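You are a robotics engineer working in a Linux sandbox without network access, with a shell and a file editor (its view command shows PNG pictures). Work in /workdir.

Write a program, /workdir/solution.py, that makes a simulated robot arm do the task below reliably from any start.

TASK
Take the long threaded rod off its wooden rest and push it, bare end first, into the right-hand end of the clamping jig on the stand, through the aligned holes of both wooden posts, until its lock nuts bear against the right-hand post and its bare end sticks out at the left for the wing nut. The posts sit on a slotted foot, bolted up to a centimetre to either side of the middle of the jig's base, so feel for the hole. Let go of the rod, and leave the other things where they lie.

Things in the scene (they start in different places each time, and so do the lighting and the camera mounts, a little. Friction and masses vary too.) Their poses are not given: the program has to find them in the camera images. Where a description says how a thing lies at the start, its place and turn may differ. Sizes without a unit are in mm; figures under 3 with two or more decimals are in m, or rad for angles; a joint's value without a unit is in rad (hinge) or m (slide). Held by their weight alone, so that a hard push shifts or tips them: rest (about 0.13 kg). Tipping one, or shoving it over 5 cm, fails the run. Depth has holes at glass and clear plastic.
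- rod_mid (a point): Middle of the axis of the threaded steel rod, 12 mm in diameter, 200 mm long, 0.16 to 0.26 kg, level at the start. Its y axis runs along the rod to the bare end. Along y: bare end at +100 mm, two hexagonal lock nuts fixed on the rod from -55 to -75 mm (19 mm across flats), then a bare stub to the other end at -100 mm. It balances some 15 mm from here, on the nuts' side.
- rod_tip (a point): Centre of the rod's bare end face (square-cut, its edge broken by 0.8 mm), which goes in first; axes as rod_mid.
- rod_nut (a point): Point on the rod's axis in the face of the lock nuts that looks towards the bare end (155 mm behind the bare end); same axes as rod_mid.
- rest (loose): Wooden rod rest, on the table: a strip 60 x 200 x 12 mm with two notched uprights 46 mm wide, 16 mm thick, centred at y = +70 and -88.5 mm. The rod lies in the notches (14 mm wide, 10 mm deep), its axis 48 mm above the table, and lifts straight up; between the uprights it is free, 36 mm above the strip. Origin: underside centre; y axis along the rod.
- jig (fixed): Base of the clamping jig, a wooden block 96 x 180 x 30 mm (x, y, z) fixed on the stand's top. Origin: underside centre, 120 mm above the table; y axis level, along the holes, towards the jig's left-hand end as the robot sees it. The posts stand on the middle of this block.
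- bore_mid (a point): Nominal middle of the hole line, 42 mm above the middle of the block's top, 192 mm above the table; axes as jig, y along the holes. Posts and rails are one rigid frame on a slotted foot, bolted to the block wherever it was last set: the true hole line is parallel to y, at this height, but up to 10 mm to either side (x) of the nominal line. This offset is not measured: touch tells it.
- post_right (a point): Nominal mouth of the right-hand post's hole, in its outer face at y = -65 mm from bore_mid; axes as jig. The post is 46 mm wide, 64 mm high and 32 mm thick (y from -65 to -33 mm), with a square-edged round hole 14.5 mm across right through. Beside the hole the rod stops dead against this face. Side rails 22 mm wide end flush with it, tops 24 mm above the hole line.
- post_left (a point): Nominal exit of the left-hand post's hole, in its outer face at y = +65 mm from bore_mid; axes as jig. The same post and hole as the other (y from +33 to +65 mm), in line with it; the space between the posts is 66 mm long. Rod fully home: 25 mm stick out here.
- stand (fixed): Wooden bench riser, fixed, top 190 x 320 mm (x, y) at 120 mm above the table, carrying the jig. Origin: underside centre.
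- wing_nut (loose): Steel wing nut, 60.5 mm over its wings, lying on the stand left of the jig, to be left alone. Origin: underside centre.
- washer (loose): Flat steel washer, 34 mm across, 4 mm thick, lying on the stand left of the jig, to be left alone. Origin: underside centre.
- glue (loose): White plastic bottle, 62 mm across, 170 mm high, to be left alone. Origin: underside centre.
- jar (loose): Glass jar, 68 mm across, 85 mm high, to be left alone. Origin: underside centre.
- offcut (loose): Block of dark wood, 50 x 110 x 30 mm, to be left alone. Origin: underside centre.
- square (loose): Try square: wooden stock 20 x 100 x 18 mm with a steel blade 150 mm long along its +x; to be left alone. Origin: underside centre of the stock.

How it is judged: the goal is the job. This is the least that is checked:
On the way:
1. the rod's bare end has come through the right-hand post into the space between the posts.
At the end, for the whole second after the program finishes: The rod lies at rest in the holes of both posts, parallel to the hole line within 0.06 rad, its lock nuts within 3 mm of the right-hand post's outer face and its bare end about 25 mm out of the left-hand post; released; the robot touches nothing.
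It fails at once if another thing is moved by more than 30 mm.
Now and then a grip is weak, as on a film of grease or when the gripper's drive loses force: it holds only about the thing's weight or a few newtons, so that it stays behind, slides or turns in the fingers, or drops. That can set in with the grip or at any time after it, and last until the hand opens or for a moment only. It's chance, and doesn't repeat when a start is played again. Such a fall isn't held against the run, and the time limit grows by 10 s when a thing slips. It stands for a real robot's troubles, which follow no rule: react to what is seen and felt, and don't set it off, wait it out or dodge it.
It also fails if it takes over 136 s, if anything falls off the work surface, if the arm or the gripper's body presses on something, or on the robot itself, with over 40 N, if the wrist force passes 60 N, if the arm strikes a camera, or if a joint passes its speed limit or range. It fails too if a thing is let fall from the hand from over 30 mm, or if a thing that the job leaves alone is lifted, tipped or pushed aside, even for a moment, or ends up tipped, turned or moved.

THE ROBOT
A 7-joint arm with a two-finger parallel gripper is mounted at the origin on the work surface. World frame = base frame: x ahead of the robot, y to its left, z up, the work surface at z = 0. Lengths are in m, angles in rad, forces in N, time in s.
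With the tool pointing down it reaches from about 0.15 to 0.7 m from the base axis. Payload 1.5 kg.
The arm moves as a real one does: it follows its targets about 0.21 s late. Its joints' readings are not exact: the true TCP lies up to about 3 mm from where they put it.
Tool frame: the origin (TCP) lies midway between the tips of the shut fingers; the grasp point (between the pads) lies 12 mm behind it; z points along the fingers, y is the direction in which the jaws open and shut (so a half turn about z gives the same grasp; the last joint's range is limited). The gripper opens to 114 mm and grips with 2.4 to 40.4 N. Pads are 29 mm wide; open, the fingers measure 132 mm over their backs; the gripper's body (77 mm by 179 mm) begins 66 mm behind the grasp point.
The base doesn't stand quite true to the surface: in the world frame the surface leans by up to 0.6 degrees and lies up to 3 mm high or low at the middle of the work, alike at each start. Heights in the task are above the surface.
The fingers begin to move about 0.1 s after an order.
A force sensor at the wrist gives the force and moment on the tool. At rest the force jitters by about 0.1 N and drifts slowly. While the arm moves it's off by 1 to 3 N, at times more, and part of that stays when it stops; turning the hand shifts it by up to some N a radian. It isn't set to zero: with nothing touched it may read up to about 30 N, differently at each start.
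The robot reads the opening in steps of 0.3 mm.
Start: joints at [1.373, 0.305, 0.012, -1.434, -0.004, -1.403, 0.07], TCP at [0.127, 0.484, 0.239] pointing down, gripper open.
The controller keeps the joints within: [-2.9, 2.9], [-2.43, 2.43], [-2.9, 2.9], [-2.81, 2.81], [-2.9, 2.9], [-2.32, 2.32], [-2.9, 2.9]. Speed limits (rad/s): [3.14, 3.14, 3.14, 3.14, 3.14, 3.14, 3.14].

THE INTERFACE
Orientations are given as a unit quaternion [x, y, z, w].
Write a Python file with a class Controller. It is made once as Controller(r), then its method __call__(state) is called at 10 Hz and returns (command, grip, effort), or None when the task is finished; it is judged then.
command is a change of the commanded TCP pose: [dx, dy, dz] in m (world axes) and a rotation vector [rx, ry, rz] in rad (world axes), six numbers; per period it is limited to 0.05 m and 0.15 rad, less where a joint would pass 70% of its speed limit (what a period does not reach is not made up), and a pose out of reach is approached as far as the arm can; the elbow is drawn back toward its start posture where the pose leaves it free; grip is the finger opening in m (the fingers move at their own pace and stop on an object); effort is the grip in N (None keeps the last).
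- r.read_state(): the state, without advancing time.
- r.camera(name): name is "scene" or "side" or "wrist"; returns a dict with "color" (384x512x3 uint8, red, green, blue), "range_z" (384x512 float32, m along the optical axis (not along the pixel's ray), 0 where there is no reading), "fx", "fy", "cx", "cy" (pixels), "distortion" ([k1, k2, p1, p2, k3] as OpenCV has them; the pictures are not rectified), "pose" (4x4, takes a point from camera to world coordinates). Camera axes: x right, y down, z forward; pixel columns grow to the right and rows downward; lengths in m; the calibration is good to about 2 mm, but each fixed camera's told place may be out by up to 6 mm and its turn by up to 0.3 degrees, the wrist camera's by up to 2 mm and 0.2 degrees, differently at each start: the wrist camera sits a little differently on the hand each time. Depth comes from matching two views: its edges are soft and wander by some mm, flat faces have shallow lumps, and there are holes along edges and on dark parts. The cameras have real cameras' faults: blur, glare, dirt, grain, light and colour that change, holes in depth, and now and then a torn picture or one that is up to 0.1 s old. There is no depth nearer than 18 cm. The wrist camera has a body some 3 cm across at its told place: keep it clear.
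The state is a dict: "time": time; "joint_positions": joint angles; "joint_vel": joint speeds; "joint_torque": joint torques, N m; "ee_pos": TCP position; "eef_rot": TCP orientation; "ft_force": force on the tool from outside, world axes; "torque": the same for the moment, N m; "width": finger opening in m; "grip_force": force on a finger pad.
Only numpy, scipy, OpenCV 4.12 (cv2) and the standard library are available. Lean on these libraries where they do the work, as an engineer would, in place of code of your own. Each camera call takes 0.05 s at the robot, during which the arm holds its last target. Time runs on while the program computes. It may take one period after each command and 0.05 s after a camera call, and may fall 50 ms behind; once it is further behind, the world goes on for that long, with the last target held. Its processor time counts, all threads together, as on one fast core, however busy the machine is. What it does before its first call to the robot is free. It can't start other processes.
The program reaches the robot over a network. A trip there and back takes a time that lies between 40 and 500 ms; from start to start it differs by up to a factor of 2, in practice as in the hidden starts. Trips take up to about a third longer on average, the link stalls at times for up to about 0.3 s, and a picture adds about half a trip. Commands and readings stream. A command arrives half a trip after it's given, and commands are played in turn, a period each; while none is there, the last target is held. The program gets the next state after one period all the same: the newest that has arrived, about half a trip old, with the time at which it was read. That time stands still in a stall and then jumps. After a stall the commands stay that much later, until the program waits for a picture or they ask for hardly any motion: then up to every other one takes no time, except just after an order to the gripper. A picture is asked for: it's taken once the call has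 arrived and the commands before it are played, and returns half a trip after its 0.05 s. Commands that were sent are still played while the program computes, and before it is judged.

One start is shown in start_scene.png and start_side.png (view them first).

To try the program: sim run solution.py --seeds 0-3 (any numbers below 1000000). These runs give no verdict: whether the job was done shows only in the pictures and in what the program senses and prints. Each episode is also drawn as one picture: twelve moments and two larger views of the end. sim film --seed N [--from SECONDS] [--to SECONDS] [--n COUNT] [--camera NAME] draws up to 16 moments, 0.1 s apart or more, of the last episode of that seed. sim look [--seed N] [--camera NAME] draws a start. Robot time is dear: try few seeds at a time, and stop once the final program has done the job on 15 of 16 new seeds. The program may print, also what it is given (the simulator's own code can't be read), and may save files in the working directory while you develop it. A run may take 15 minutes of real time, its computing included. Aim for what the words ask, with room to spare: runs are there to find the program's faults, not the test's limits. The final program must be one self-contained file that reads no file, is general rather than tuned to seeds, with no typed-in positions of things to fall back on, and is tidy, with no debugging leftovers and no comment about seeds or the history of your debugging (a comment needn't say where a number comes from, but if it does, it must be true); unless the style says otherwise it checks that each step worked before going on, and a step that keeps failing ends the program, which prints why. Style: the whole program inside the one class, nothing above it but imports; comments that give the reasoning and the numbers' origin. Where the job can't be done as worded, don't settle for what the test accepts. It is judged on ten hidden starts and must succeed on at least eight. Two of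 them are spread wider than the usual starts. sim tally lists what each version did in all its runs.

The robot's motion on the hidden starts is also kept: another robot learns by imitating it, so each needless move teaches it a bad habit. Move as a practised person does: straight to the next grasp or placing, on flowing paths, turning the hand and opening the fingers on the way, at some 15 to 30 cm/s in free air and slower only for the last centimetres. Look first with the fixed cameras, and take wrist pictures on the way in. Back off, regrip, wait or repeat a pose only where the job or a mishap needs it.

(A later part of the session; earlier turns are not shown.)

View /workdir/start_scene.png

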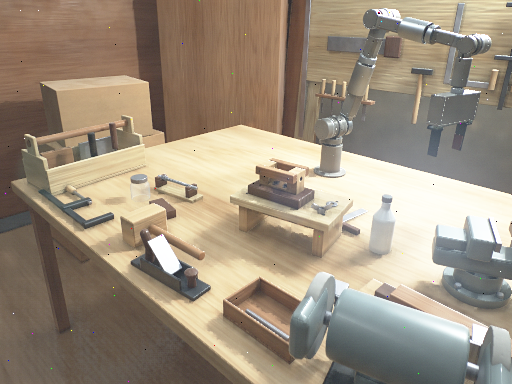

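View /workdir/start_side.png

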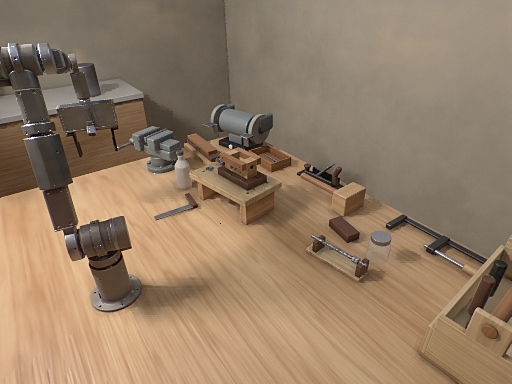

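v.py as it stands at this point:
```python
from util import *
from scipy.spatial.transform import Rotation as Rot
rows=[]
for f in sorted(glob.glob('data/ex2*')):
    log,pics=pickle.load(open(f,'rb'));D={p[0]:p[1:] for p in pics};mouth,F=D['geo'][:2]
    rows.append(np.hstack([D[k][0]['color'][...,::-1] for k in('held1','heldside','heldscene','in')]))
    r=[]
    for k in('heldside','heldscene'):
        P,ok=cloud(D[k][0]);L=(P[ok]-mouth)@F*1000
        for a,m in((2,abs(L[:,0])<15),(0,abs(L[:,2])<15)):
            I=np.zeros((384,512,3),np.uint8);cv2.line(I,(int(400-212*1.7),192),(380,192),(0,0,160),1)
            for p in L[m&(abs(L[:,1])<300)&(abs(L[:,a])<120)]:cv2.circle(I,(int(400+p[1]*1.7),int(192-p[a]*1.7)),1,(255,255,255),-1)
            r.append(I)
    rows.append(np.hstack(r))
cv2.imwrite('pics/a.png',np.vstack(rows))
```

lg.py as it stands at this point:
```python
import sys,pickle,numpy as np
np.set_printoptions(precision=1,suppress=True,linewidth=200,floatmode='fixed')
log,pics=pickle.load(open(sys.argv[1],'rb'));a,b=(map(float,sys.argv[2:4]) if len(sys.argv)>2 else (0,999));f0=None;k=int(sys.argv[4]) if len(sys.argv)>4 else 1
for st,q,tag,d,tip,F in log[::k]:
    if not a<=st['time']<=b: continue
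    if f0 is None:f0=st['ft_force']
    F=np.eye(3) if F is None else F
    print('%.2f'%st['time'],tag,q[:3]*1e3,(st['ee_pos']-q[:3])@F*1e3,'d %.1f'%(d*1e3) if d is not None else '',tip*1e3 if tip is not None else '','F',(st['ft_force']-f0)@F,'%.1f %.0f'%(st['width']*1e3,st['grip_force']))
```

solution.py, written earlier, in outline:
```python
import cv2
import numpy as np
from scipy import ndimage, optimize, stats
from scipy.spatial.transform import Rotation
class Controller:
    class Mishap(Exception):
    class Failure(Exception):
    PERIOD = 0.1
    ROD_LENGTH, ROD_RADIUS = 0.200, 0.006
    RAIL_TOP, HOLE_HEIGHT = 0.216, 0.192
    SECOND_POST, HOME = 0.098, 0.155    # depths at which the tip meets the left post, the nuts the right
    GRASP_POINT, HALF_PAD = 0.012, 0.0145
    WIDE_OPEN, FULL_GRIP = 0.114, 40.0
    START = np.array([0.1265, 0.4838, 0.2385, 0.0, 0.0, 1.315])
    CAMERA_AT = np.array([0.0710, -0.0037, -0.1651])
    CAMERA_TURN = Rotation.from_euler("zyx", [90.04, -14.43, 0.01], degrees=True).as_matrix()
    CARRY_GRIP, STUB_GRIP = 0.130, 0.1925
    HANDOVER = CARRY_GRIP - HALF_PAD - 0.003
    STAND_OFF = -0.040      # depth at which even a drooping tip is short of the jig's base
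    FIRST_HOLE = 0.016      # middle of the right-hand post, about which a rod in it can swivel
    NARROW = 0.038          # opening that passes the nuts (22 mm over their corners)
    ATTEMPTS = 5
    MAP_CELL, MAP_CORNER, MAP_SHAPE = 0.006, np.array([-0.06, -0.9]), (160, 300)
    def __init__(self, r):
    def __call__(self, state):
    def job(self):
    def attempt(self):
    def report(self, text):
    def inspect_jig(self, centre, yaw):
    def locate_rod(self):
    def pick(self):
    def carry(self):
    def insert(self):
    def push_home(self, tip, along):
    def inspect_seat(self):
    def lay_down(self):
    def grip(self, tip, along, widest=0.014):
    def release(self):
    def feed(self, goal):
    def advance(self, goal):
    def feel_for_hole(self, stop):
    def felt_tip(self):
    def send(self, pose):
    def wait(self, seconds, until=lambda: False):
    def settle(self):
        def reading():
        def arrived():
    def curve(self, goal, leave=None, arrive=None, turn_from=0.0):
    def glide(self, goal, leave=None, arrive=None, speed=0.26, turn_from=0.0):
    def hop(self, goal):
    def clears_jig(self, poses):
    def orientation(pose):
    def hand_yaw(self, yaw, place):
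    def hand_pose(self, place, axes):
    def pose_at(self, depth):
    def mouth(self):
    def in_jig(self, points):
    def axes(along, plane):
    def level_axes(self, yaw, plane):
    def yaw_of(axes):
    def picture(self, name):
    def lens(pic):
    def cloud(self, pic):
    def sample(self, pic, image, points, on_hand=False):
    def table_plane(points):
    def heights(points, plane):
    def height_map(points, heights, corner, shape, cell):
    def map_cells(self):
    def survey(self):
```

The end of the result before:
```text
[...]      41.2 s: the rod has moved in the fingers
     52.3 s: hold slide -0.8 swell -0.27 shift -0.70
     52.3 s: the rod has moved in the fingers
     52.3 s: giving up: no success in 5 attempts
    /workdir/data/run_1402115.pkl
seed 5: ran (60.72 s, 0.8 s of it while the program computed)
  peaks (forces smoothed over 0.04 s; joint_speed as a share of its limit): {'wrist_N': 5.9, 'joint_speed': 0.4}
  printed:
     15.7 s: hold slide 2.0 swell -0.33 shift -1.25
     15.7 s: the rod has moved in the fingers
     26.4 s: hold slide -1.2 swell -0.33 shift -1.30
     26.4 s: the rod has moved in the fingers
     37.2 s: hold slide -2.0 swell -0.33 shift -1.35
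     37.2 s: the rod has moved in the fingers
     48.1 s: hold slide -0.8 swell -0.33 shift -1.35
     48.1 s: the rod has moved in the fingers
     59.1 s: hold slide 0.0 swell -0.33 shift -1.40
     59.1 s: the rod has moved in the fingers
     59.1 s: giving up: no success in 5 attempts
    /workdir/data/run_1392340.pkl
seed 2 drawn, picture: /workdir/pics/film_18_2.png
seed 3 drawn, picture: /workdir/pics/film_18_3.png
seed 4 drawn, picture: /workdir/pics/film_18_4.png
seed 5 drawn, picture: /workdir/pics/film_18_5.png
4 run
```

```bash
cd /workdir; cat > v.py <<'E'
import pickle,glob,numpy as np,cv2
ims=[]
for f in sorted(glob.glob('data/run_*')):
    log,pics=pickle.load(open(f,'rb'))
    f0=np.median([l[0]['ft_force'] for l in log[40:]],axis=0)
    print(f,[(round(l[0]['time'],1),l[2],round(np.linalg.norm(l[0]['ft_force']-f0))) for l in log if np.linalg.norm(l[0]['ft_force']-f0)>12])
    r=[cv2.resize(p[1]['color'][70:250,205:325,::-1],None,fx=2,fy=2,interpolation=cv2.INTER_CUBIC) for p in pics if 'carry' in p[0]]
    ims.append(np.hstack((r*2)[:4]))
cv2.imwrite('pics/a.png',np.vstack([np.hstack(ims[:2]),np.hstack(ims[2:])]))
E
python3 v.py; python3 lg.py data/run_1402115.pkl 27 33 2
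```

View /workdir/pics/a.png

View /workdir/pics/film_18_2.png

```text
data/run_1392340.pkl []
data/run_1402115.pkl []
data/run_1404544.pkl [(31.2, 'lay_down/settle/wait', 15), (31.4, 'lay_down/settle/wait', 28), (31.4, 'lay_down/settle/wait', 28), (31.6, 'lay_down/settle/wait', 30), (31.6, 'lay_down/settle/wait', 30), (31.8, 'lay_down/settle/wait', 30), (31.9, 'lay_down/settle/wait', 30), (32.0, 'lay_down/settle/wait', 30), (32.1, 'lay_down/settle/wait', 30), (32.1, 'lay_down/settle/wait', 31), (32.2, 'lay_down/settle/wait', 31), (32.3, 'lay_down/settle/wait', 31), (32.4, 'lay_down/settle/wait', 31), (32.5, 'lay_down/settle/wait', 32), (32.7, 'lay_down/settle/wait', 32), (32.8, 'lay_down/settle/glide', 32), (32.8, 'lay_down/settle/glide', 32), (33.0, 'lay_down/settle/glide', 33), (33.0, 'lay_down/settle/glide', 33), (33.2, 'lay_down/settle/wait', 33), (33.3, 'lay_down/settle/wait', 33), (33.4, 'lay_down/settle/wait', 32), (33.5, 'lay_down/settle/wait', 33), (33.6, 'lay_down/settle/wait', 37), (33.7, 'lay_down/release/wait', 34), (33.8, 'lay_down/release/wait', 37), (33.9, 'lay_down/release/wait', 36), (34.0, 'pick/locate_rod/hop/glide', 38), (34.1, 'pick/locate_rod/hop/glide', 38), (34.2, 'pick/locate_rod/hop/glide', 36), (46.5, 'lay_down/release/wait', 17), (46.6, 'lay_down/release/wait', 19), (46.7, 'pick/locate_rod/hop/glide', 20), (46.8, 'pick/locate_rod/hop/glide', 20), (46.9, 'pick/locate_rod/hop/glide', 20), (59.2, 'pick/locate_rod/hop/glide', 13), (59.3, 'pick/locate_rod/hop/glide', 14), (59.4, 'pick/locate_rod/hop/glide', 14)]
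data/run_1405316.pkl [(28.7, 'lay_down/settle/wait', 13), (28.8, 'lay_down/settle/wait', 23), (28.8, 'lay_down/settle/wait', 24), (28.9, 'lay_down/settle/wait', 25), (29.0, 'lay_down/settle/wait', 26), (29.1, 'lay_down/settle/wait', 26), (29.2, 'lay_down/settle/wait', 26), (29.4, 'lay_down/settle/wait', 26), (29.5, 'lay_down/settle/wait', 27), (29.6, 'lay_down/settle/wait', 27), (29.6, 'lay_down/settle/wait', 27), (29.8, 'lay_down/settle/wait', 27), (29.9, 'lay_down/settle/wait', 27), (29.9, 'lay_down/settle/wait', 27), (30.1, 'lay_down/settle/wait', 25), (30.2, 'lay_down/settle/wait', 25), (30.3, 'lay_down/settle/glide', 25), (30.4, 'lay_down/settle/glide', 25), (30.4, 'lay_down/settle/glide', 25), (30.6, 'lay_down/settle/glide', 26), (30.6, 'lay_down/settle/wait', 26), (30.6, 'lay_down/settle/wait', 26), (30.6, 'lay_down/settle/wait', 26), (30.9, 'lay_down/settle/wait', 31), (31.1, 'lay_down/settle/wait', 33), (31.2, 'lay_down/settle/wait', 33), (31.2, 'lay_down/settle/wait', 34), (31.3, 'lay_down/settle/wait', 33), (31.5, 'lay_down/settle/wait', 33), (31.5, 'lay_down/settle/wait', 33), (31.7, 'lay_down/settle/wait', 34), (31.7, 'lay_down/settle/wait', 34), (31.9, 'lay_down/settle/wait', 34), (31.9, 'lay_down/settle/wait', 34), (32.1, 'lay_down/settle/wait', 34), (32.2, 'lay_down/release/wait', 34), (32.2, 'lay_down/release/wait', 34), (32.4, 'lay_down/release/wait', 34), (32.5, 'pick/locate_rod/hop/glide', 34), (32.5, 'pick/locate_rod/hop/glide', 34), (32.8, 'pick/locate_rod/hop/glide', 13), (33.0, 'pick/locate_rod/hop/glide', 13), (44.1, 'pick/locate_rod/hop/glide', 29), (44.2, 'pick/locate_rod/hop/glide', 46), (44.3, 'pick/locate_rod/hop/glide', 48), (44.4, 'pick/locate_rod/hop/glide', 50), (44.5, 'pick/locate_rod/hop/glide', 55), (44.6, 'pick/locate_rod/hop/glide', 47), (44.6, 'pick/locate_rod/hop/glide', 23), (55.2, 'pick/locate_rod/hop/glide', 31), (55.3, 'pick/locate_rod/hop/glide', 44), (55.4, 'pick/locate_rod/hop/glide', 51), (55.5, 'pick/locate_rod/hop/glide',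 54), (55.6, 'pick/locate_rod/hop/glide', 42)]
27.52 lay_down/hop/glide [517.3   7.4 182.8] [1.4 4.6 1.8]  [ -0.1 -40.4   0.2] F [0.0 0.0 0.0] 11.2 40
27.72 lay_down/hop/glide [511.2  -3.2 162.2] [ 4.6 16.7 22.2]  [ -0.1 -40.3   0.0] F [0.1 0.1 0.1] 11.2 40
27.91 lay_down/hop/glide [509.6  -5.9 137.9] [ 5.2 19.8 46.5]  [ -0.2 -40.3  -0.0] F [ 0.1  0.1 -0.0] 11.2 40
28.11 lay_down/hop/glide [509.6  -6.0 132.4] [ 5.2 19.9 52.0]  [ -0.3 -40.3  -0.0] F [ 0.1 -0.1 -0.1] 11.2 40
28.32 lay_down/glide [509.5  -6.3 131.2] [ 6.2 17.6 48.8]  [  0.1 -42.9  -4.1] F [ 1.2 -0.1  0.4] 11.2 40
28.52 lay_down/glide [508.9  -8.4 124.0] [ 1.1  7.4 40.5]  [ -4.5 -55.3 -20.0] F [-0.4 -0.1 -0.6] 11.2 40
28.73 lay_down/glide [507.9 -12.3 110.7] [ 0.3  6.4 34.0]  [ -4.8 -60.4 -39.5] F [ 0.0 -0.4  0.2] 11.2 40
28.90 lay_down/glide [506.8 -16.6  96.2] [ 0.0 11.1 39.3]  [ -5.4 -60.2 -48.7] F [ 0.1  0.4 -0.3] 11.5 15
29.09 lay_down/glide [505.7 -20.8  81.8] [ 0.1 15.8 50.5]  [ -5.6 -59.9 -52.0] F [0.1 0.3 0.2] 11.5 15
29.32 pick/locate_rod/hop/glide [505.1 -22.9  75.0] [ 2.1 18.8 50.8]   F [ 1.2 -0.2  2.1] 3.6 0
29.52 pick/locate_rod/hop/glide [505.1 -22.8  88.0] [ 0.4 10.8 25.1]   F [ 0.1 -0.0  1.7] 0.3 0
29.72 pick/locate_rod/hop/glide [505.4 -22.0 125.3] [  0.4   6.0 -25.8]   F [ 0.4 -0.1  1.9] 0.3 0
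29.93 pick/locate_rod/hop/glide [506.5 -18.3 175.1] [  0.1  -2.0 -90.6]   F [0.3 0.0 1.8] 0.3 0
30.07 pick/locate_rod/hop/glide [509.3  -8.9 224.0] [  -0.7  -14.6 -146.3]   F [-0.0  0.1  1.3] 9.2 0
30.32 pick/locate_rod/hop/glide [515.4  11.0 253.8] [  -5.4  -37.5 -171.0]   F [-0.5  0.6  0.6] 36.2 0
30.48 pick/locate_rod/hop/glide [519.1  23.2 256.0] [  -2.1  -49.0 -149.0]   F [1.0 0.8 0.9] 54.0 0
30.68 pick/locate_rod/wait [519.2  23.6 256.0] [  -1.5  -48.0 -103.1]   F [-0.9 -0.0  1.7] 77.3 0
30.93 pick/locate_rod/hop/glide [519.1  23.1 256.0] [ -0.1 -38.1 -43.7]   F [0.8 0.0 1.8] 105.6 0
32.04 pick/locate_rod/hop/glide [515.7  10.0 256.0] [-0.1 13.9 -0.1]   F [ 0.0 -0.1  1.6] 114.2 0
32.23 pick/locate_rod/hop/glide [506.9 -24.4 256.0] [-0.1 49.4 -0.2]   F [-0.1 -0.2  1.6] 114.2 0
32.46 pick/locate_rod/hop/glide [496.7 -63.9 256.0] [-0.1 90.2 -0.4]   F [0.0 0.0 1.6] 114.2 0
32.68 pick/locate_rod/hop/glide [490.4 -88.4 256.0] [  0.4 114.7  -0.5]   F [0.1 0.4 1.4] 114.2 0
32.88 pick/locate_rod/hop/glide [489.3 -92.7 256.0] [  1.5 103.5  -1.7]   F [-0.3  0.3  1.4] 114.2 0
```

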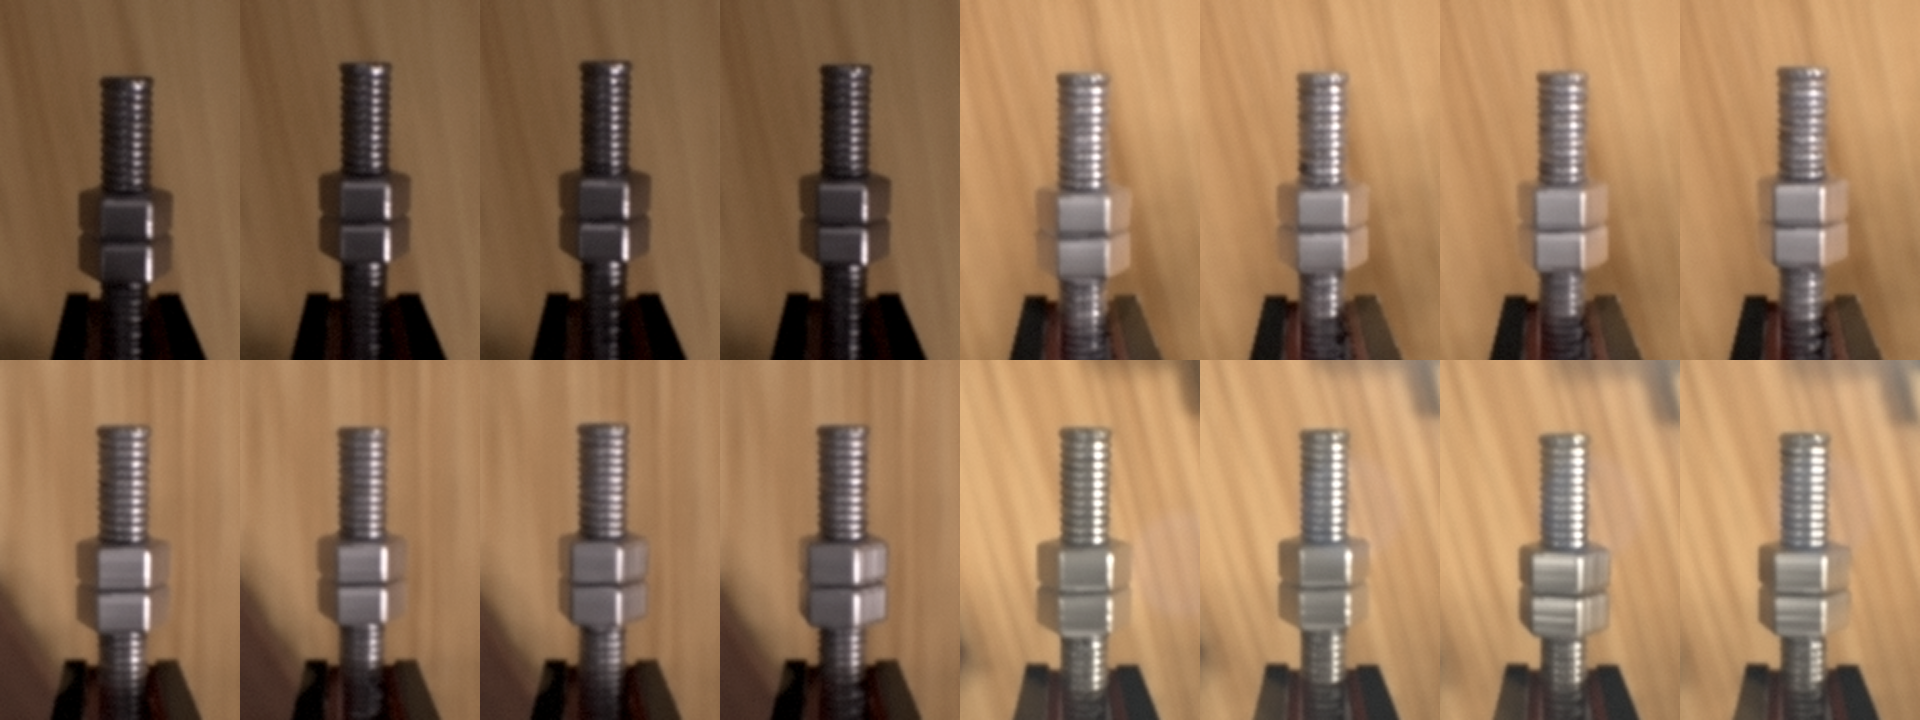

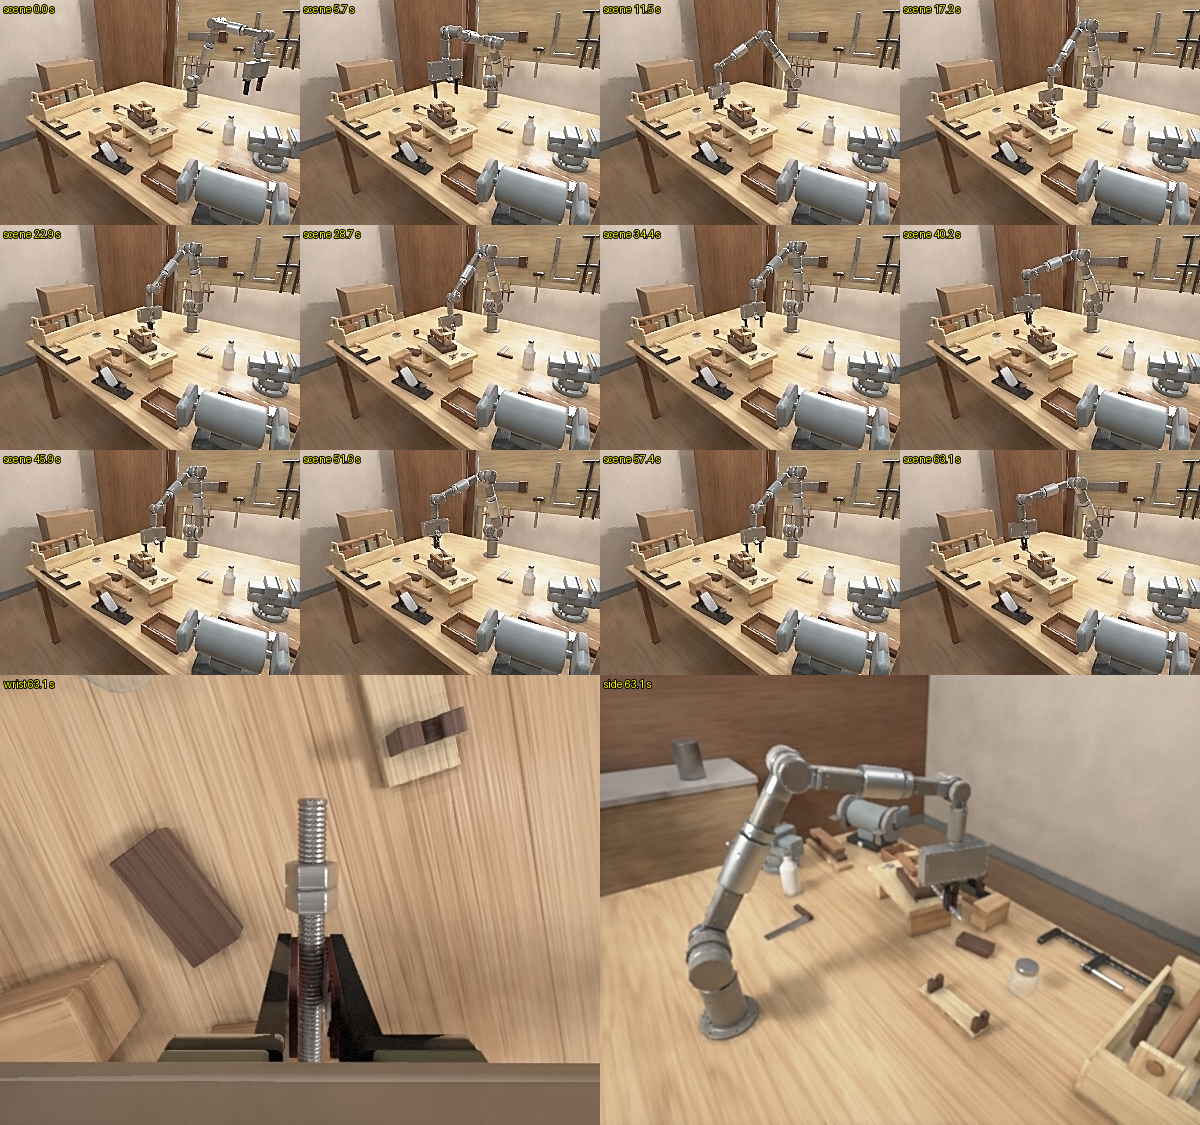

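```bash
cd /workdir; python3 lg.py data/run_1405316.pkl 41.5 45.5; python3 lg.py data/run_1405316.pkl 27 30 2;  python3 lg.py data/run_1405316.pkl 0 14.5 2; python3 - <<'E'
import pickle,numpy as np
np.set_printoptions(precision=3,suppress=True,linewidth=200)
log,pics=pickle.load(open('/workdir/data/run_1405316.pkl','rb'))
for l in log[::12]: print('%.1f'%l[0]['time'],l[2],l[0]['joint_positions'])
E
```

```text
41.58 lay_down/glide [380.3 -90.6  89.1] [-1.2 11.4 37.4]  [-216.7  -33.4  -55.5] F [0.0 0.0 0.0] 11.5 15
41.66 lay_down/glide [379.7 -92.7  81.9] [-1.0 13.0 42.0]  [-216.7  -34.0  -58.1] F [-0.3  0.0  0.2] 11.5 15
41.73 lay_down/glide [379.1 -94.8  74.7] [-1.2 14.8 45.9]  [-217.0  -34.5  -61.4] F [-0.8  0.5  0.3] 11.5 15
41.88 lay_down/glide [378.4 -96.9  67.5] [-1.4 14.2 43.3]  [-217.2  -37.3  -71.3] F [-0.7  0.2 -0.5] 11.5 15
41.96 lay_down/glide [377.8 -99.0  60.2] [-1.5 14.5 44.5]  [-217.2  -39.2  -77.4] F [-0.1  0.8 -0.1] 11.5 15
42.08 lay_down/glide [ 377.2 -101.1   53.0] [-1.5 13.9 43.2]  [-217.2  -42.1  -85.9] F [-1.3  0.5 -0.2] 11.5 15
42.17 lay_down/glide [ 376.5 -103.2   45.8] [-1.5 13.8 43.1]  [-217.1  -44.4  -93.2] F [-0.0  0.7 -0.3] 11.5 15
42.26 lay_down/glide [ 375.9 -105.3   38.5] [-1.5 14.1 44.6]  [-217.1  -46.3  -98.9] F [ 0.3 -0.1  0.1] 11.5 15
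42.37 lay_down/glide [ 375.3 -107.4   31.3] [-1.4 14.1 44.5]  [-217.0  -48.6 -106.2] F [ 0.2 -0.1  0.1] 11.5 15
42.48 lay_down/glide [ 374.6 -109.5   24.1] [-1.4 13.9 44.2]  [-216.9  -50.9 -113.8] F [-0.8 -0.2 -0.6] 11.5 15
42.53 lay_down/glide [ 374.0 -111.6   17.0] [-1.4 14.8 47.1]  [-216.9  -52.2 -118.0] F [-0.3  0.5 -0.0] 11.5 15
42.67 lay_down/glide [ 373.5 -113.4   10.8] [-1.4 13.6 43.1]  [-217.0  -55.3 -128.1] F [-0.2 -0.7 -0.3] 11.5 15
42.76 lay_down/glide [ 373.1 -114.7    6.3] [-1.4 13.2 41.6]  [-217.0  -57.1 -134.1] F [-0.8  0.4  0.0] 11.5 15
42.82 lay_down/glide [ 372.9 -115.5    3.6] [-1.4 12.7 40.1]  [-217.0  -58.4 -138.3] F [-0.0  0.1 -0.2] 11.5 15
42.97 lay_down/glide [ 372.8 -115.8    2.5] [-1.4  9.7 30.3]  [-216.9  -61.8 -149.2] F [-0.1 -0.2 -0.0] 11.5 15
43.07 lay_down/glide [ 372.7 -115.9    2.4] [-1.4  7.5 23.3]  [-216.9  -64.0 -156.4] F [-0.6  0.1  0.1] 11.5 15
43.17 lay_down/settle/wait [ 372.7 -115.9    2.4] [-1.3  5.3 16.2]  [-216.9  -66.2 -163.5] F [-0.3 -0.1  0.6] 11.5 15
43.27 lay_down/settle/wait [ 372.7 -115.9    2.4] [-1.3  3.2  9.6]  [-216.8  -68.3 -170.0] F [-0.2  0.4 -0.1] 11.5 15
43.37 lay_down/settle/wait [ 372.7 -115.9    2.4] [-1.3  1.4  4.2]  [-216.8  -70.1 -175.5] F [-0.3  0.6 -0.5] 11.5 15
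43.46 lay_down/release/wait [ 372.7 -115.9    2.4] [-1.3  0.2  0.6]   F [-0.3  0.8 -0.5] 11.5 15
43.52 lay_down/release/wait [ 372.7 -115.9    2.4] [-1.4 -0.4 -1.1]   F [-0.6  0.3  0.1] 11.5 15
43.61 lay_down/release/wait [ 372.7 -115.9    2.4] [-1.4 -0.5 -2.0]   F [-0.3  1.7  6.3] 11.5 15
43.77 pick/locate_rod/hop/glide [ 372.7 -115.9    2.9] [-1.3 -0.5 -2.8]   F [-1.8  1.8 10.4] 11.5 16
43.80 pick/locate_rod/hop/glide [ 372.8 -115.8    6.8] [-1.3 -0.5 -6.8]   F [-1.9  1.9 10.8] 11.5 16
43.80 pick/locate_rod/hop/glide [ 372.8 -115.7   16.5] [ -1.3  -0.7 -16.5]   F [-1.9  1.9 10.8] 11.5 16
44.07 pick/locate_rod/hop/glide [ 373.0 -115.1   32.4] [ -5.8  -1.4 -32.3]   F [-10.6   2.8  28.4] 21.1 13
44.17 pick/locate_rod/hop/glide [ 373.5 -113.3   52.5] [-11.6  -3.3 -52.0]   F [-18.8   4.6  42.5] 32.9 21
44.27 pick/locate_rod/hop/glide [ 374.5 -109.6   73.5] [-13.6  -7.2 -72.9]   F [-20.5   5.4  44.4] 37.2 21
44.38 pick/locate_rod/hop/glide [ 376.5 -102.8   92.3] [-14.5 -14.4 -91.6]   F [-21.9   5.5  46.0] 38.8 22
44.48 pick/locate_rod/hop/glide [379.4 -92.5 103.7] [ -18.9  -25.2 -102.5]   F [-27.0   6.3  48.6] 48.0 23
44.56 pick/locate_rod/hop/glide [382.0 -83.6 106.4] [ -22.9  -34.4 -104.5]   F [-27.8   5.2  38.6] 56.3 19
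44.63 pick/locate_rod/hop/glide [383.1 -79.8 106.5] [ -22.5  -38.8 -104.1]   F [-23.2   0.5   3.3] 65.5 1
44.77 pick/locate_rod/hop/glide [383.2 -79.3 106.5] [ -7.1 -40.9 -89.4]   F [-3.3  0.4  1.2] 81.9 0
44.87 pick/locate_rod/wait [383.2 -79.3 106.5] [ -4.3 -39.6 -75.4]   F [-0.9  0.7  1.6] 92.4 0
44.98 pick/locate_rod/wait [383.2 -79.3 106.5] [ -3.5 -36.7 -55.3]   F [-0.7 -1.2  0.6] 104.6 0
45.08 pick/glide [383.2 -79.4 106.2] [ -2.9 -31.7 -36.8]   F [-0.6  0.1  1.7] 112.5 0
27.05 lay_down/glide [377.8 -99.0  60.2] [ 0.2 17.1 53.7]  [-215.7  -37.3  -71.3] F [0.0 0.0 0.0] 11.5 15
27.27 lay_down/glide [ 376.5 -103.2   45.8] [ 0.1 16.4 52.6]  [-215.6  -42.4  -86.9] F [ 0.1  0.1 -0.3] 11.5 15
27.47 lay_down/glide [ 375.3 -107.4   31.3] [ 0.1 16.2 52.6]  [-215.5  -47.1 -101.3] F [ 0.1 -0.5 -0.1] 11.5 15
27.64 lay_down/glide [ 374.0 -111.6   17.0] [ 0.2 16.7 54.3]  [-215.5  -51.0 -113.9] F [ 0.2 -0.6 -0.1] 11.5 15
27.86 lay_down/glide [ 373.1 -114.7    6.3] [ 0.2 15.2 49.4]  [-215.5  -55.8 -129.6] F [-0.4 -0.5  0.0] 11.5 15
28.05 lay_down/glide [ 372.8 -115.8    2.5] [ 0.2 12.1 39.3]  [-215.5  -60.1 -143.4] F [-0.0 -1.3 -0.0] 11.5 15
28.27 lay_down/settle/wait [ 372.7 -115.9    2.4] [ 0.2  7.3 23.8]  [-215.5  -64.9 -159.0] F [ 0.4 -0.2  0.4] 11.5 15
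28.42 lay_down/settle/wait [ 372.7 -115.9    2.4] [ 0.1  4.1 13.8]  [-215.5  -68.0 -169.1] F [ 0.2 -0.4  0.3] 11.5 15
28.66 lay_down/settle/wait [ 372.7 -115.9    2.4] [0.5 1.3 4.4]  [-215.1  -70.9 -178.3] F [-1.2  1.4 14.5] 11.5 15
28.82 lay_down/settle/wait [ 372.7 -115.9    2.4] [0.7 1.2 4.2]  [-215.1  -71.0 -178.5] F [-4.3  2.4 25.1] 11.5 15
29.03 lay_down/settle/wait [ 372.7 -115.9    2.4] [0.8 1.2 4.1]  [-214.9  -71.0 -178.5] F [-4.9  2.4 26.5] 11.5 15
29.23 lay_down/settle/wait [ 372.7 -115.9    2.4] [0.9 1.2 4.1]  [-214.9  -71.0 -178.4] F [-5.0  2.8 27.1] 11.5 15
29.47 lay_down/settle/wait [ 372.7 -115.9    2.4] [0.9 1.2 4.1]  [-214.9  -71.0 -178.4] F [-4.9  2.9 27.3] 11.5 15
29.65 lay_down/settle/wait [ 372.7 -115.9    2.4] [0.9 1.2 4.1]  [-214.8  -71.0 -178.4] F [-4.9  3.0 27.6] 11.5 15
29.86 lay_down/settle/wait [ 372.7 -115.9    2.4] [0.8 1.2 4.1]  [-214.8  -71.0 -178.4] F [-5.0  3.2 27.4] 11.5 15
0.00 inspect_jig/glide [126.9 483.5 238.6] [-3.6 -0.3 -2.0]   F [0.0 0.0 0.0] 114.2 0
1.45 inspect_jig/glide [137.5 475.8 240.5] [-14.5   7.5  -4.0]   F [-0.2  0.1  0.1] 114.2 0
1.65 inspect_jig/glide [168.1 453.7 245.6] [-45.1  29.6  -9.0]   F [-0.1  0.0  0.2] 114.2 0
1.83 inspect_jig/glide [209.2 424.0 251.2] [-85.8  58.9 -14.3]   F [-0.2  0.1 -0.3] 114.2 0
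2.04 inspect_jig/glide [250.6 394.1 255.8] [-114.5   83.0  -14.9]   F [-0.6  0.4  0.3] 114.2 0
2.25 inspect_jig/glide [292.2 364.0 259.3] [-127.2   93.3  -13.6]   F [-1.4 -0.6  0.2] 114.2 0
2.45 inspect_jig/glide [333.8 333.9 262.1] [-129.8   95.9  -10.8]   F [-1.2 -0.5 -0.1] 114.2 0
2.65 inspect_jig/glide [375.4 303.9 264.3] [-130.6   95.8   -9.0]   F [-0.9 -0.1 -0.6] 114.2 0
2.85 inspect_jig/glide [417.0 273.8 266.0] [-131.8   94.1   -6.4]   F [-1.9 -0.1  0.1] 114.2 0
3.06 inspect_jig/glide [458.7 243.7 267.5] [-132.0   94.1   -4.3]   F [-2.3 -1.1  0.3] 114.2 0
3.25 inspect_jig/glide [500.3 213.6 268.9] [-134.3   95.8   -3.5]   F [-2.7 -0.7  0.1] 114.2 0
3.42 inspect_jig/glide [542.0 183.5 270.4] [-141.8  101.1   -3.4]   F [-2.8 -0.5  0.3] 114.2 0
3.65 inspect_jig/glide [583.6 153.4 272.3] [-138.0   98.9   -3.2]   F [-2.3 -1.2  0.0] 114.2 0
3.83 inspect_jig/glide [621.8 125.8 274.4] [-138.2   99.3   -3.8]   F [-3.2  0.4  1.0] 114.2 0
4.05 inspect_jig/glide [642.6 110.7 275.8] [-113.8   82.1   -3.2]   F [-1.0 -0.3 -1.1] 114.2 0
4.25 inspect_jig/glide [646.0 108.3 276.0] [-75.1  52.8  -0.8]   F [-2.3  1.0  0.3] 114.2 0
4.45 inspect_jig/wait [646.0 108.3 276.0] [-36.4  24.0   1.2]   F [-2.5  2.0 -0.1] 114.2 0
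4.58 pick/locate_rod/hop/glide [645.8 107.9 276.0] [-19.0   2.9   1.9]   F [-2.8  0.3  0.0] 114.2 0
5.42 pick/locate_rod/hop/glide [640.8  96.0 275.9] [ 1.0 15.2 -1.1]   F [-3.0  0.7  0.1] 114.2 0
5.66 pick/locate_rod/hop/glide [626.2  61.8 275.1] [ 6.2 51.2 -0.4]   F [-2.9  0.6 -0.0] 114.2 0
5.86 pick/locate_rod/hop/glide [606.8  16.1 272.5] [12.7 99.1  2.6]   F [-2.9  0.3  0.2] 114.2 0
6.04 pick/locate_rod/hop/glide [587.3 -29.8 268.4] [ 17.3 139.0   6.8]   F [-3.3  1.6  0.4] 114.2 0
6.25 pick/locate_rod/hop/glide [567.8 -75.6 262.5] [ 20.2 158.4  12.6]   F [-2.9  0.2  0.3] 114.2 0
6.42 pick/locate_rod/hop/glide [ 548.4 -121.1  254.5] [ 22.2 170.5  19.5]   F [-3.0  0.4 -0.2] 114.2 0
6.67 pick/locate_rod/hop/glide [ 529.3 -166.1  243.7] [ 20.9 157.9  26.2]   F [-3.4 -0.2 -0.9] 114.2 0
6.84 pick/locate_rod/hop/glide [ 510.6 -210.1  228.9] [ 21.3 162.2  36.4]   F [-1.8  1.0  0.6] 114.2 0
7.04 pick/locate_rod/hop/glide [ 492.9 -251.6  207.3] [ 20.7 158.9  51.5]   F [-2.9  1.1  0.0] 114.2 0
7.26 pick/locate_rod/hop/glide [ 480.0 -281.8  175.7] [ 18.1 143.1  73.0]   F [-2.7 -0.0  0.7] 114.2 0
7.47 pick/locate_rod/hop/glide [ 477.1 -288.8  152.1] [ 12.9 101.5  82.9]   F [-2.2  0.1  0.3] 114.2 0
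7.60 pick/locate_rod/hop/glide [ 477.0 -289.0  148.0] [ 9.0 70.7 76.1]   F [-2.3  0.1  0.8] 114.2 0
7.84 pick/locate_rod/wait [ 477.0 -289.0  148.0] [ 2.0 20.2 48.0]   F [-3.6 -2.0 -0.7] 114.2 0
8.69 pick/glide [ 477.0 -290.0  145.7] [-0.1  1.1  2.5]   F [-2.9  0.0  0.0] 114.2 0
8.89 pick/glide [ 476.7 -296.6  131.7] [-1.8  7.5 16.3]   F [-2.9  0.2  0.1] 114.2 0
9.09 pick/glide [ 476.1 -310.8  107.2] [-5.3 21.3 40.7]   F [-2.8 -0.0  0.1] 112.2 0
9.29 pick/glide [ 475.6 -325.0   79.8] [-8.3 34.8 66.2]   F [-2.7  0.2  0.3] 91.5 0
9.49 pick/glide [ 475.2 -332.7   52.6] [-8.5 39.0 82.7]   F [-2.6  0.3  0.0] 69.1 0
9.62 pick/glide [ 475.1 -334.0   37.2] [-7.5 32.6 85.8]   F [-3.0 -0.1 -0.2] 54.9 0
9.90 pick/glide [ 475.1 -334.0   34.7] [-3.1 12.3 52.1]   F [-2.7 -0.2  0.3] 38.2 0
10.04 pick/grip/wait [ 475.1 -334.0   34.7] [-1.4  3.3 35.0]   F [-3.0  0.6  0.7] 38.2 0
10.29 pick/grip/wait [ 475.1 -334.0   34.7] [-0.3  0.2 10.1]   F [-2.4 -0.3 -0.5] 38.2 0
10.50 pick/grip/wait [ 475.1 -334.0   34.7] [0.1 0.1 2.0]   F [-3.0  0.1  0.1] 37.5 0
10.70 pick/grip/wait [ 475.1 -334.0   34.7] [0.3 0.1 0.5]   F [-2.7  0.5  0.1] 18.4 0
10.89 carry/glide [ 475.2 -334.0   38.7] [-0.2 -0.0 -3.7]  [ -97.6 -260.7 -143.4] F [-2.8  0.2  2.4] 11.2 40
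11.07 carry/glide [ 476.7 -331.6   63.1] [ -0.9  -2.8 -28.2]  [ -97.6 -260.7 -143.4] F [-3.0  0.1  4.9] 11.2 40
11.29 carry/glide [ 486.3 -316.5  104.3] [ -5.8 -20.1 -69.5]  [ -97.6 -260.7 -143.5] F [-3.5  0.5  8.1] 11.2 40
11.47 carry/glide [ 505.3 -286.4  138.0] [ -15.7  -54.4 -103.1]  [ -97.6 -260.7 -143.4] F [-2.9 -0.2  4.5] 11.2 40
11.69 carry/glide [ 528.7 -248.9  159.5] [ -32.5  -93.9 -113.2]  [-101.4 -257.5 -131.0] F [-3.4  0.3 -3.3] 11.2 40
11.89 carry/glide [ 553.7 -208.3  171.9] [ -38.9 -132.6  -89.6]  [ -94.6 -250.0  -96.1] F [-3.0 -0.9 -1.5] 11.2 40
12.04 carry/glide [ 576.5 -169.7  177.5] [ -44.3 -157.9  -67.2]  [ -87.2 -231.5  -68.3] F [-3.0 -0.1 -1.8] 11.2 40
12.29 carry/glide [ 588.1 -148.0  178.5] [ -35.7 -135.8  -32.9]  [ -66.2 -183.3  -33.0] F [-2.6 -0.6 -1.6] 11.2 40
12.46 carry/glide [ 589.6 -144.3  178.6] [ -25.8 -103.3  -17.8]  [ -48.0 -145.2  -17.8] F [-2.3 -0.4 -1.7] 11.2 40
13.27 lay_down/hop/glide [ 585.6 -143.0  178.5] [ 3.8 -1.2  0.5]  [ -0.3 -41.0   0.4] F [-2.9  0.8 -1.9] 11.2 40
13.47 lay_down/hop/glide [ 561.4 -135.2  178.1] [29.5 -1.7  0.6]  [  0.1 -40.7   0.0] F [-3.0  0.5 -1.8] 11.2 40
13.67 lay_down/hop/glide [ 517.0 -120.8  175.7] [76.3 -2.8  3.1]  [  0.1 -40.3  -0.1] F [-2.8  0.4 -1.8] 11.2 40
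13.88 lay_down/hop/glide [ 468.7 -105.3  170.5] [123.4  -4.3   6.3]  [ -3.5 -40.1  -2.3] F [-2.9  0.5 -2.5] 11.2 40
14.07 lay_down/hop/glide [421.6 -90.1 160.7] [150.8  -6.6  16.1]  [-25.3 -40.8  -2.6] F [-1.7  0.1 -1.7] 11.2 40
14.26 lay_down/hop/glide [389.5 -79.7 144.5] [151.7  -5.6  31.7]  [-58.2 -38.7  -3.3] F [-3.0  1.0 -1.7] 11.2 40
14.47 lay_down/hop/glide [384.1 -77.9 133.0] [108.6  -3.8  39.7]  [-107.0  -36.8   -6.9] F [-3.2  0.0 -1.7] 11.2 40
0.0 inspect_jig/glide [ 1.375  0.305  0.014 -1.439 -0.    -1.401  0.069]
2.5 inspect_jig/glide [ 1.283  0.263 -0.11  -1.462  0.029 -1.416  0.326]
3.6 inspect_jig/glide [ 0.819  0.397 -0.365 -1.268  0.142 -1.5    1.136]
5.4 pick/locate_rod/hop/glide [ 0.297  0.763 -0.237 -0.641  0.165 -1.752  2.036]
6.7 pick/locate_rod/hop/glide [ 0.117  0.56  -0.186 -0.989  0.098 -1.598  1.764]
7.8 pick/locate_rod/wait [-0.351  0.473 -0.152 -1.321  0.07  -1.345  1.12 ]
9.6 pick/glide [-0.451  0.537 -0.081 -1.418  0.045 -1.19   1.023]
10.9 carry/glide [-0.536  0.656 -0.031 -1.471  0.023 -1.019  0.963]
12.0 carry/glide [-0.503  0.572 -0.003 -1.389  0.002 -1.188  1.051]
13.9 lay_down/hop/glide [-0.199  0.576  0.022 -1.194 -0.008 -1.378  1.671]
15.1 lay_down/glide [-0.071  0.168 -0.054 -1.9    0.014 -1.08   1.711]
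16.3 lay_down/glide [-0.094  0.241 -0.077 -2.     0.028 -0.905  1.664]
17.5 lay_down/release/wait [-0.151  0.375 -0.082 -2.08   0.052 -0.692  1.584]
18.7 pick/locate_rod/hop/glide [-0.147  0.337 -0.087 -2.061  0.048 -0.755  1.588]
20.5 pick/glide [-0.059  0.204 -0.072 -1.971  0.017 -0.958  1.707]
21.6 pick/grip/wait [-0.12   0.38  -0.094 -2.083  0.016 -0.685  1.636]
22.8 carry/glide [-0.111  0.301 -0.1   -2.015  0.009 -0.84   1.638]
24.6 lay_down/hop/glide [-0.205  0.577  0.031 -1.168 -0.014 -1.4    1.672]
25.9 lay_down/glide [-0.124  0.254 -0.027 -1.697  0.01  -1.195  1.698]
27.1 lay_down/glide [-0.077  0.187 -0.062 -1.952  0.018 -1.005  1.7  ]
28.3 lay_down/settle/wait [-0.135  0.332 -0.079 -2.061  0.043 -0.753  1.609]
29.5 lay_down/settle/wait [-0.153  0.372 -0.08  -2.078  0.054 -0.695  1.581]
30.6 lay_down/settle/wait [-0.152  0.372 -0.081 -2.077  0.056 -0.693  1.579]
31.9 lay_down/settle/wait [-0.15   0.379 -0.084 -2.076  0.055 -0.684  1.578]
33.1 pick/locate_rod/hop/glide [-0.15   0.387 -0.087 -2.082  0.05  -0.666  1.587]
34.9 pick/glide [-0.054  0.203 -0.075 -1.971  0.016 -0.973  1.714]
36.1 pick/grip/wait [-0.12   0.388 -0.094 -2.072  0.015 -0.692  1.639]
37.2 carry/glide [-0.117  0.389 -0.096 -2.075  0.016 -0.709  1.637]
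38.5 carry/glide [-0.208  0.38  -0.052 -1.466  0.002 -1.311  1.589]
40.4 lay_down/hop/glide [-0.181  0.446  0.005 -1.408 -0.004 -1.296  1.679]
41.6 lay_down/glide [-0.071  0.17  -0.057 -1.934  0.013 -1.043  1.717]
42.8 lay_down/glide [-0.115  0.292 -0.078 -2.039  0.033 -0.819  1.638]
43.8 pick/locate_rod/hop/glide [-0.153  0.385 -0.079 -2.085  0.05  -0.681  1.585]
45.8 pick/glide [-0.058  0.203 -0.071 -1.972  0.015 -0.973  1.713]
47.0 pick/grip/wait [-0.104  0.315 -0.092 -2.059  0.013 -0.775  1.654]
48.2 carry/glide [-0.115  0.384 -0.096 -2.093  0.014 -0.672  1.646]
49.3 carry/glide [-0.142  0.282 -0.086 -1.748  0.    -1.129  1.626]
51.2 lay_down/hop/glide [-0.204  0.561  0.028 -1.223 -0.016 -1.369  1.674]
52.3 lay_down/glide [-0.076  0.171 -0.05  -1.915  0.011 -1.068  1.719]
53.6 lay_down/glide [-0.1    0.253 -0.075 -2.013  0.026 -0.884  1.661]
54.8 lay_down/release/wait [-0.154  0.385 -0.079 -2.085  0.049 -0.681  1.587]
55.9 pick/locate_rod/wait [-0.149  0.332 -0.087 -2.062  0.043 -0.769  1.588]
57.8 pick/glide [-0.066  0.228 -0.078 -1.997  0.014 -0.919  1.698]
59.0 carry/glide [-0.113  0.384 -0.095 -2.093  0.013 -0.672  1.65 ]
60.2 carry/glide [-0.107  0.279 -0.103 -1.976  0.003 -0.913  1.648]
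```

```bash
cd /workdir; cat > v.py <<'E'
import pickle,glob,numpy as np,cv2
from scipy import ndimage
from solution import Controller
np.set_printoptions(precision=2,suppress=True,linewidth=220)
s=Controller(None)
items=[]
for f in sorted(glob.glob('data/run_*')):
    log,pics=pickle.load(open(f,'rb'))
    items+=[(p[1],p[3],p[4]) for p in pics if 'carry' in p[0]][:2]
for f,sh in (('data/ex2_1386055.pkl',-0.00125),('data/ex2_1388721.pkl',0.00065)):
    log,pics=pickle.load(open(f,'rb'))
    items+=[(p[1],(np.array([-.128,0,-.012]),0),sh) for p in pics if p[0] in('held1','in')]
pickle.dump(items,open('data/held.pkl','wb'))
ims=[]
for pic,(tip,pitch),sh in items:
    along, across = np.mgrid[-50:160, -50:51] * 0.0002;along=along*2
    points = tip + (0.2 - along)[..., None] * (np.cos(pitch), 0, -np.sin(pitch)) + (across - sh)[..., None] * (0, 1, 0)
    c=np.log(s.sample(pic,pic['color'],points,True)+10)
    pr=c[60:105].mean(0);w=pr[:,0]-pr[:,2];L=pr.mean(1);tex=c[60:105].mean(2);tex=np.abs(np.diff(tex,axis=0)).mean(0)
    I=np.full((300,303,3),255,np.uint8)
    for v,col in((w*200,(0,0,255)),((L-L[0])*150+180,(0,0,0)),(tex*1000,(255,0,0))):
        cv2.polylines(I,[np.c_[np.arange(101)*3,290-v].astype(np.int32)],False,col)
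    for x in(60,150,240):I[:,x]=(0,200,0)
    ims.append(I)
cv2.imwrite('pics/a.png',np.vstack([np.hstack(ims[:6]),np.hstack(ims[6:])]))
E
python3 v.py
```

View /workdir/pics/a.png

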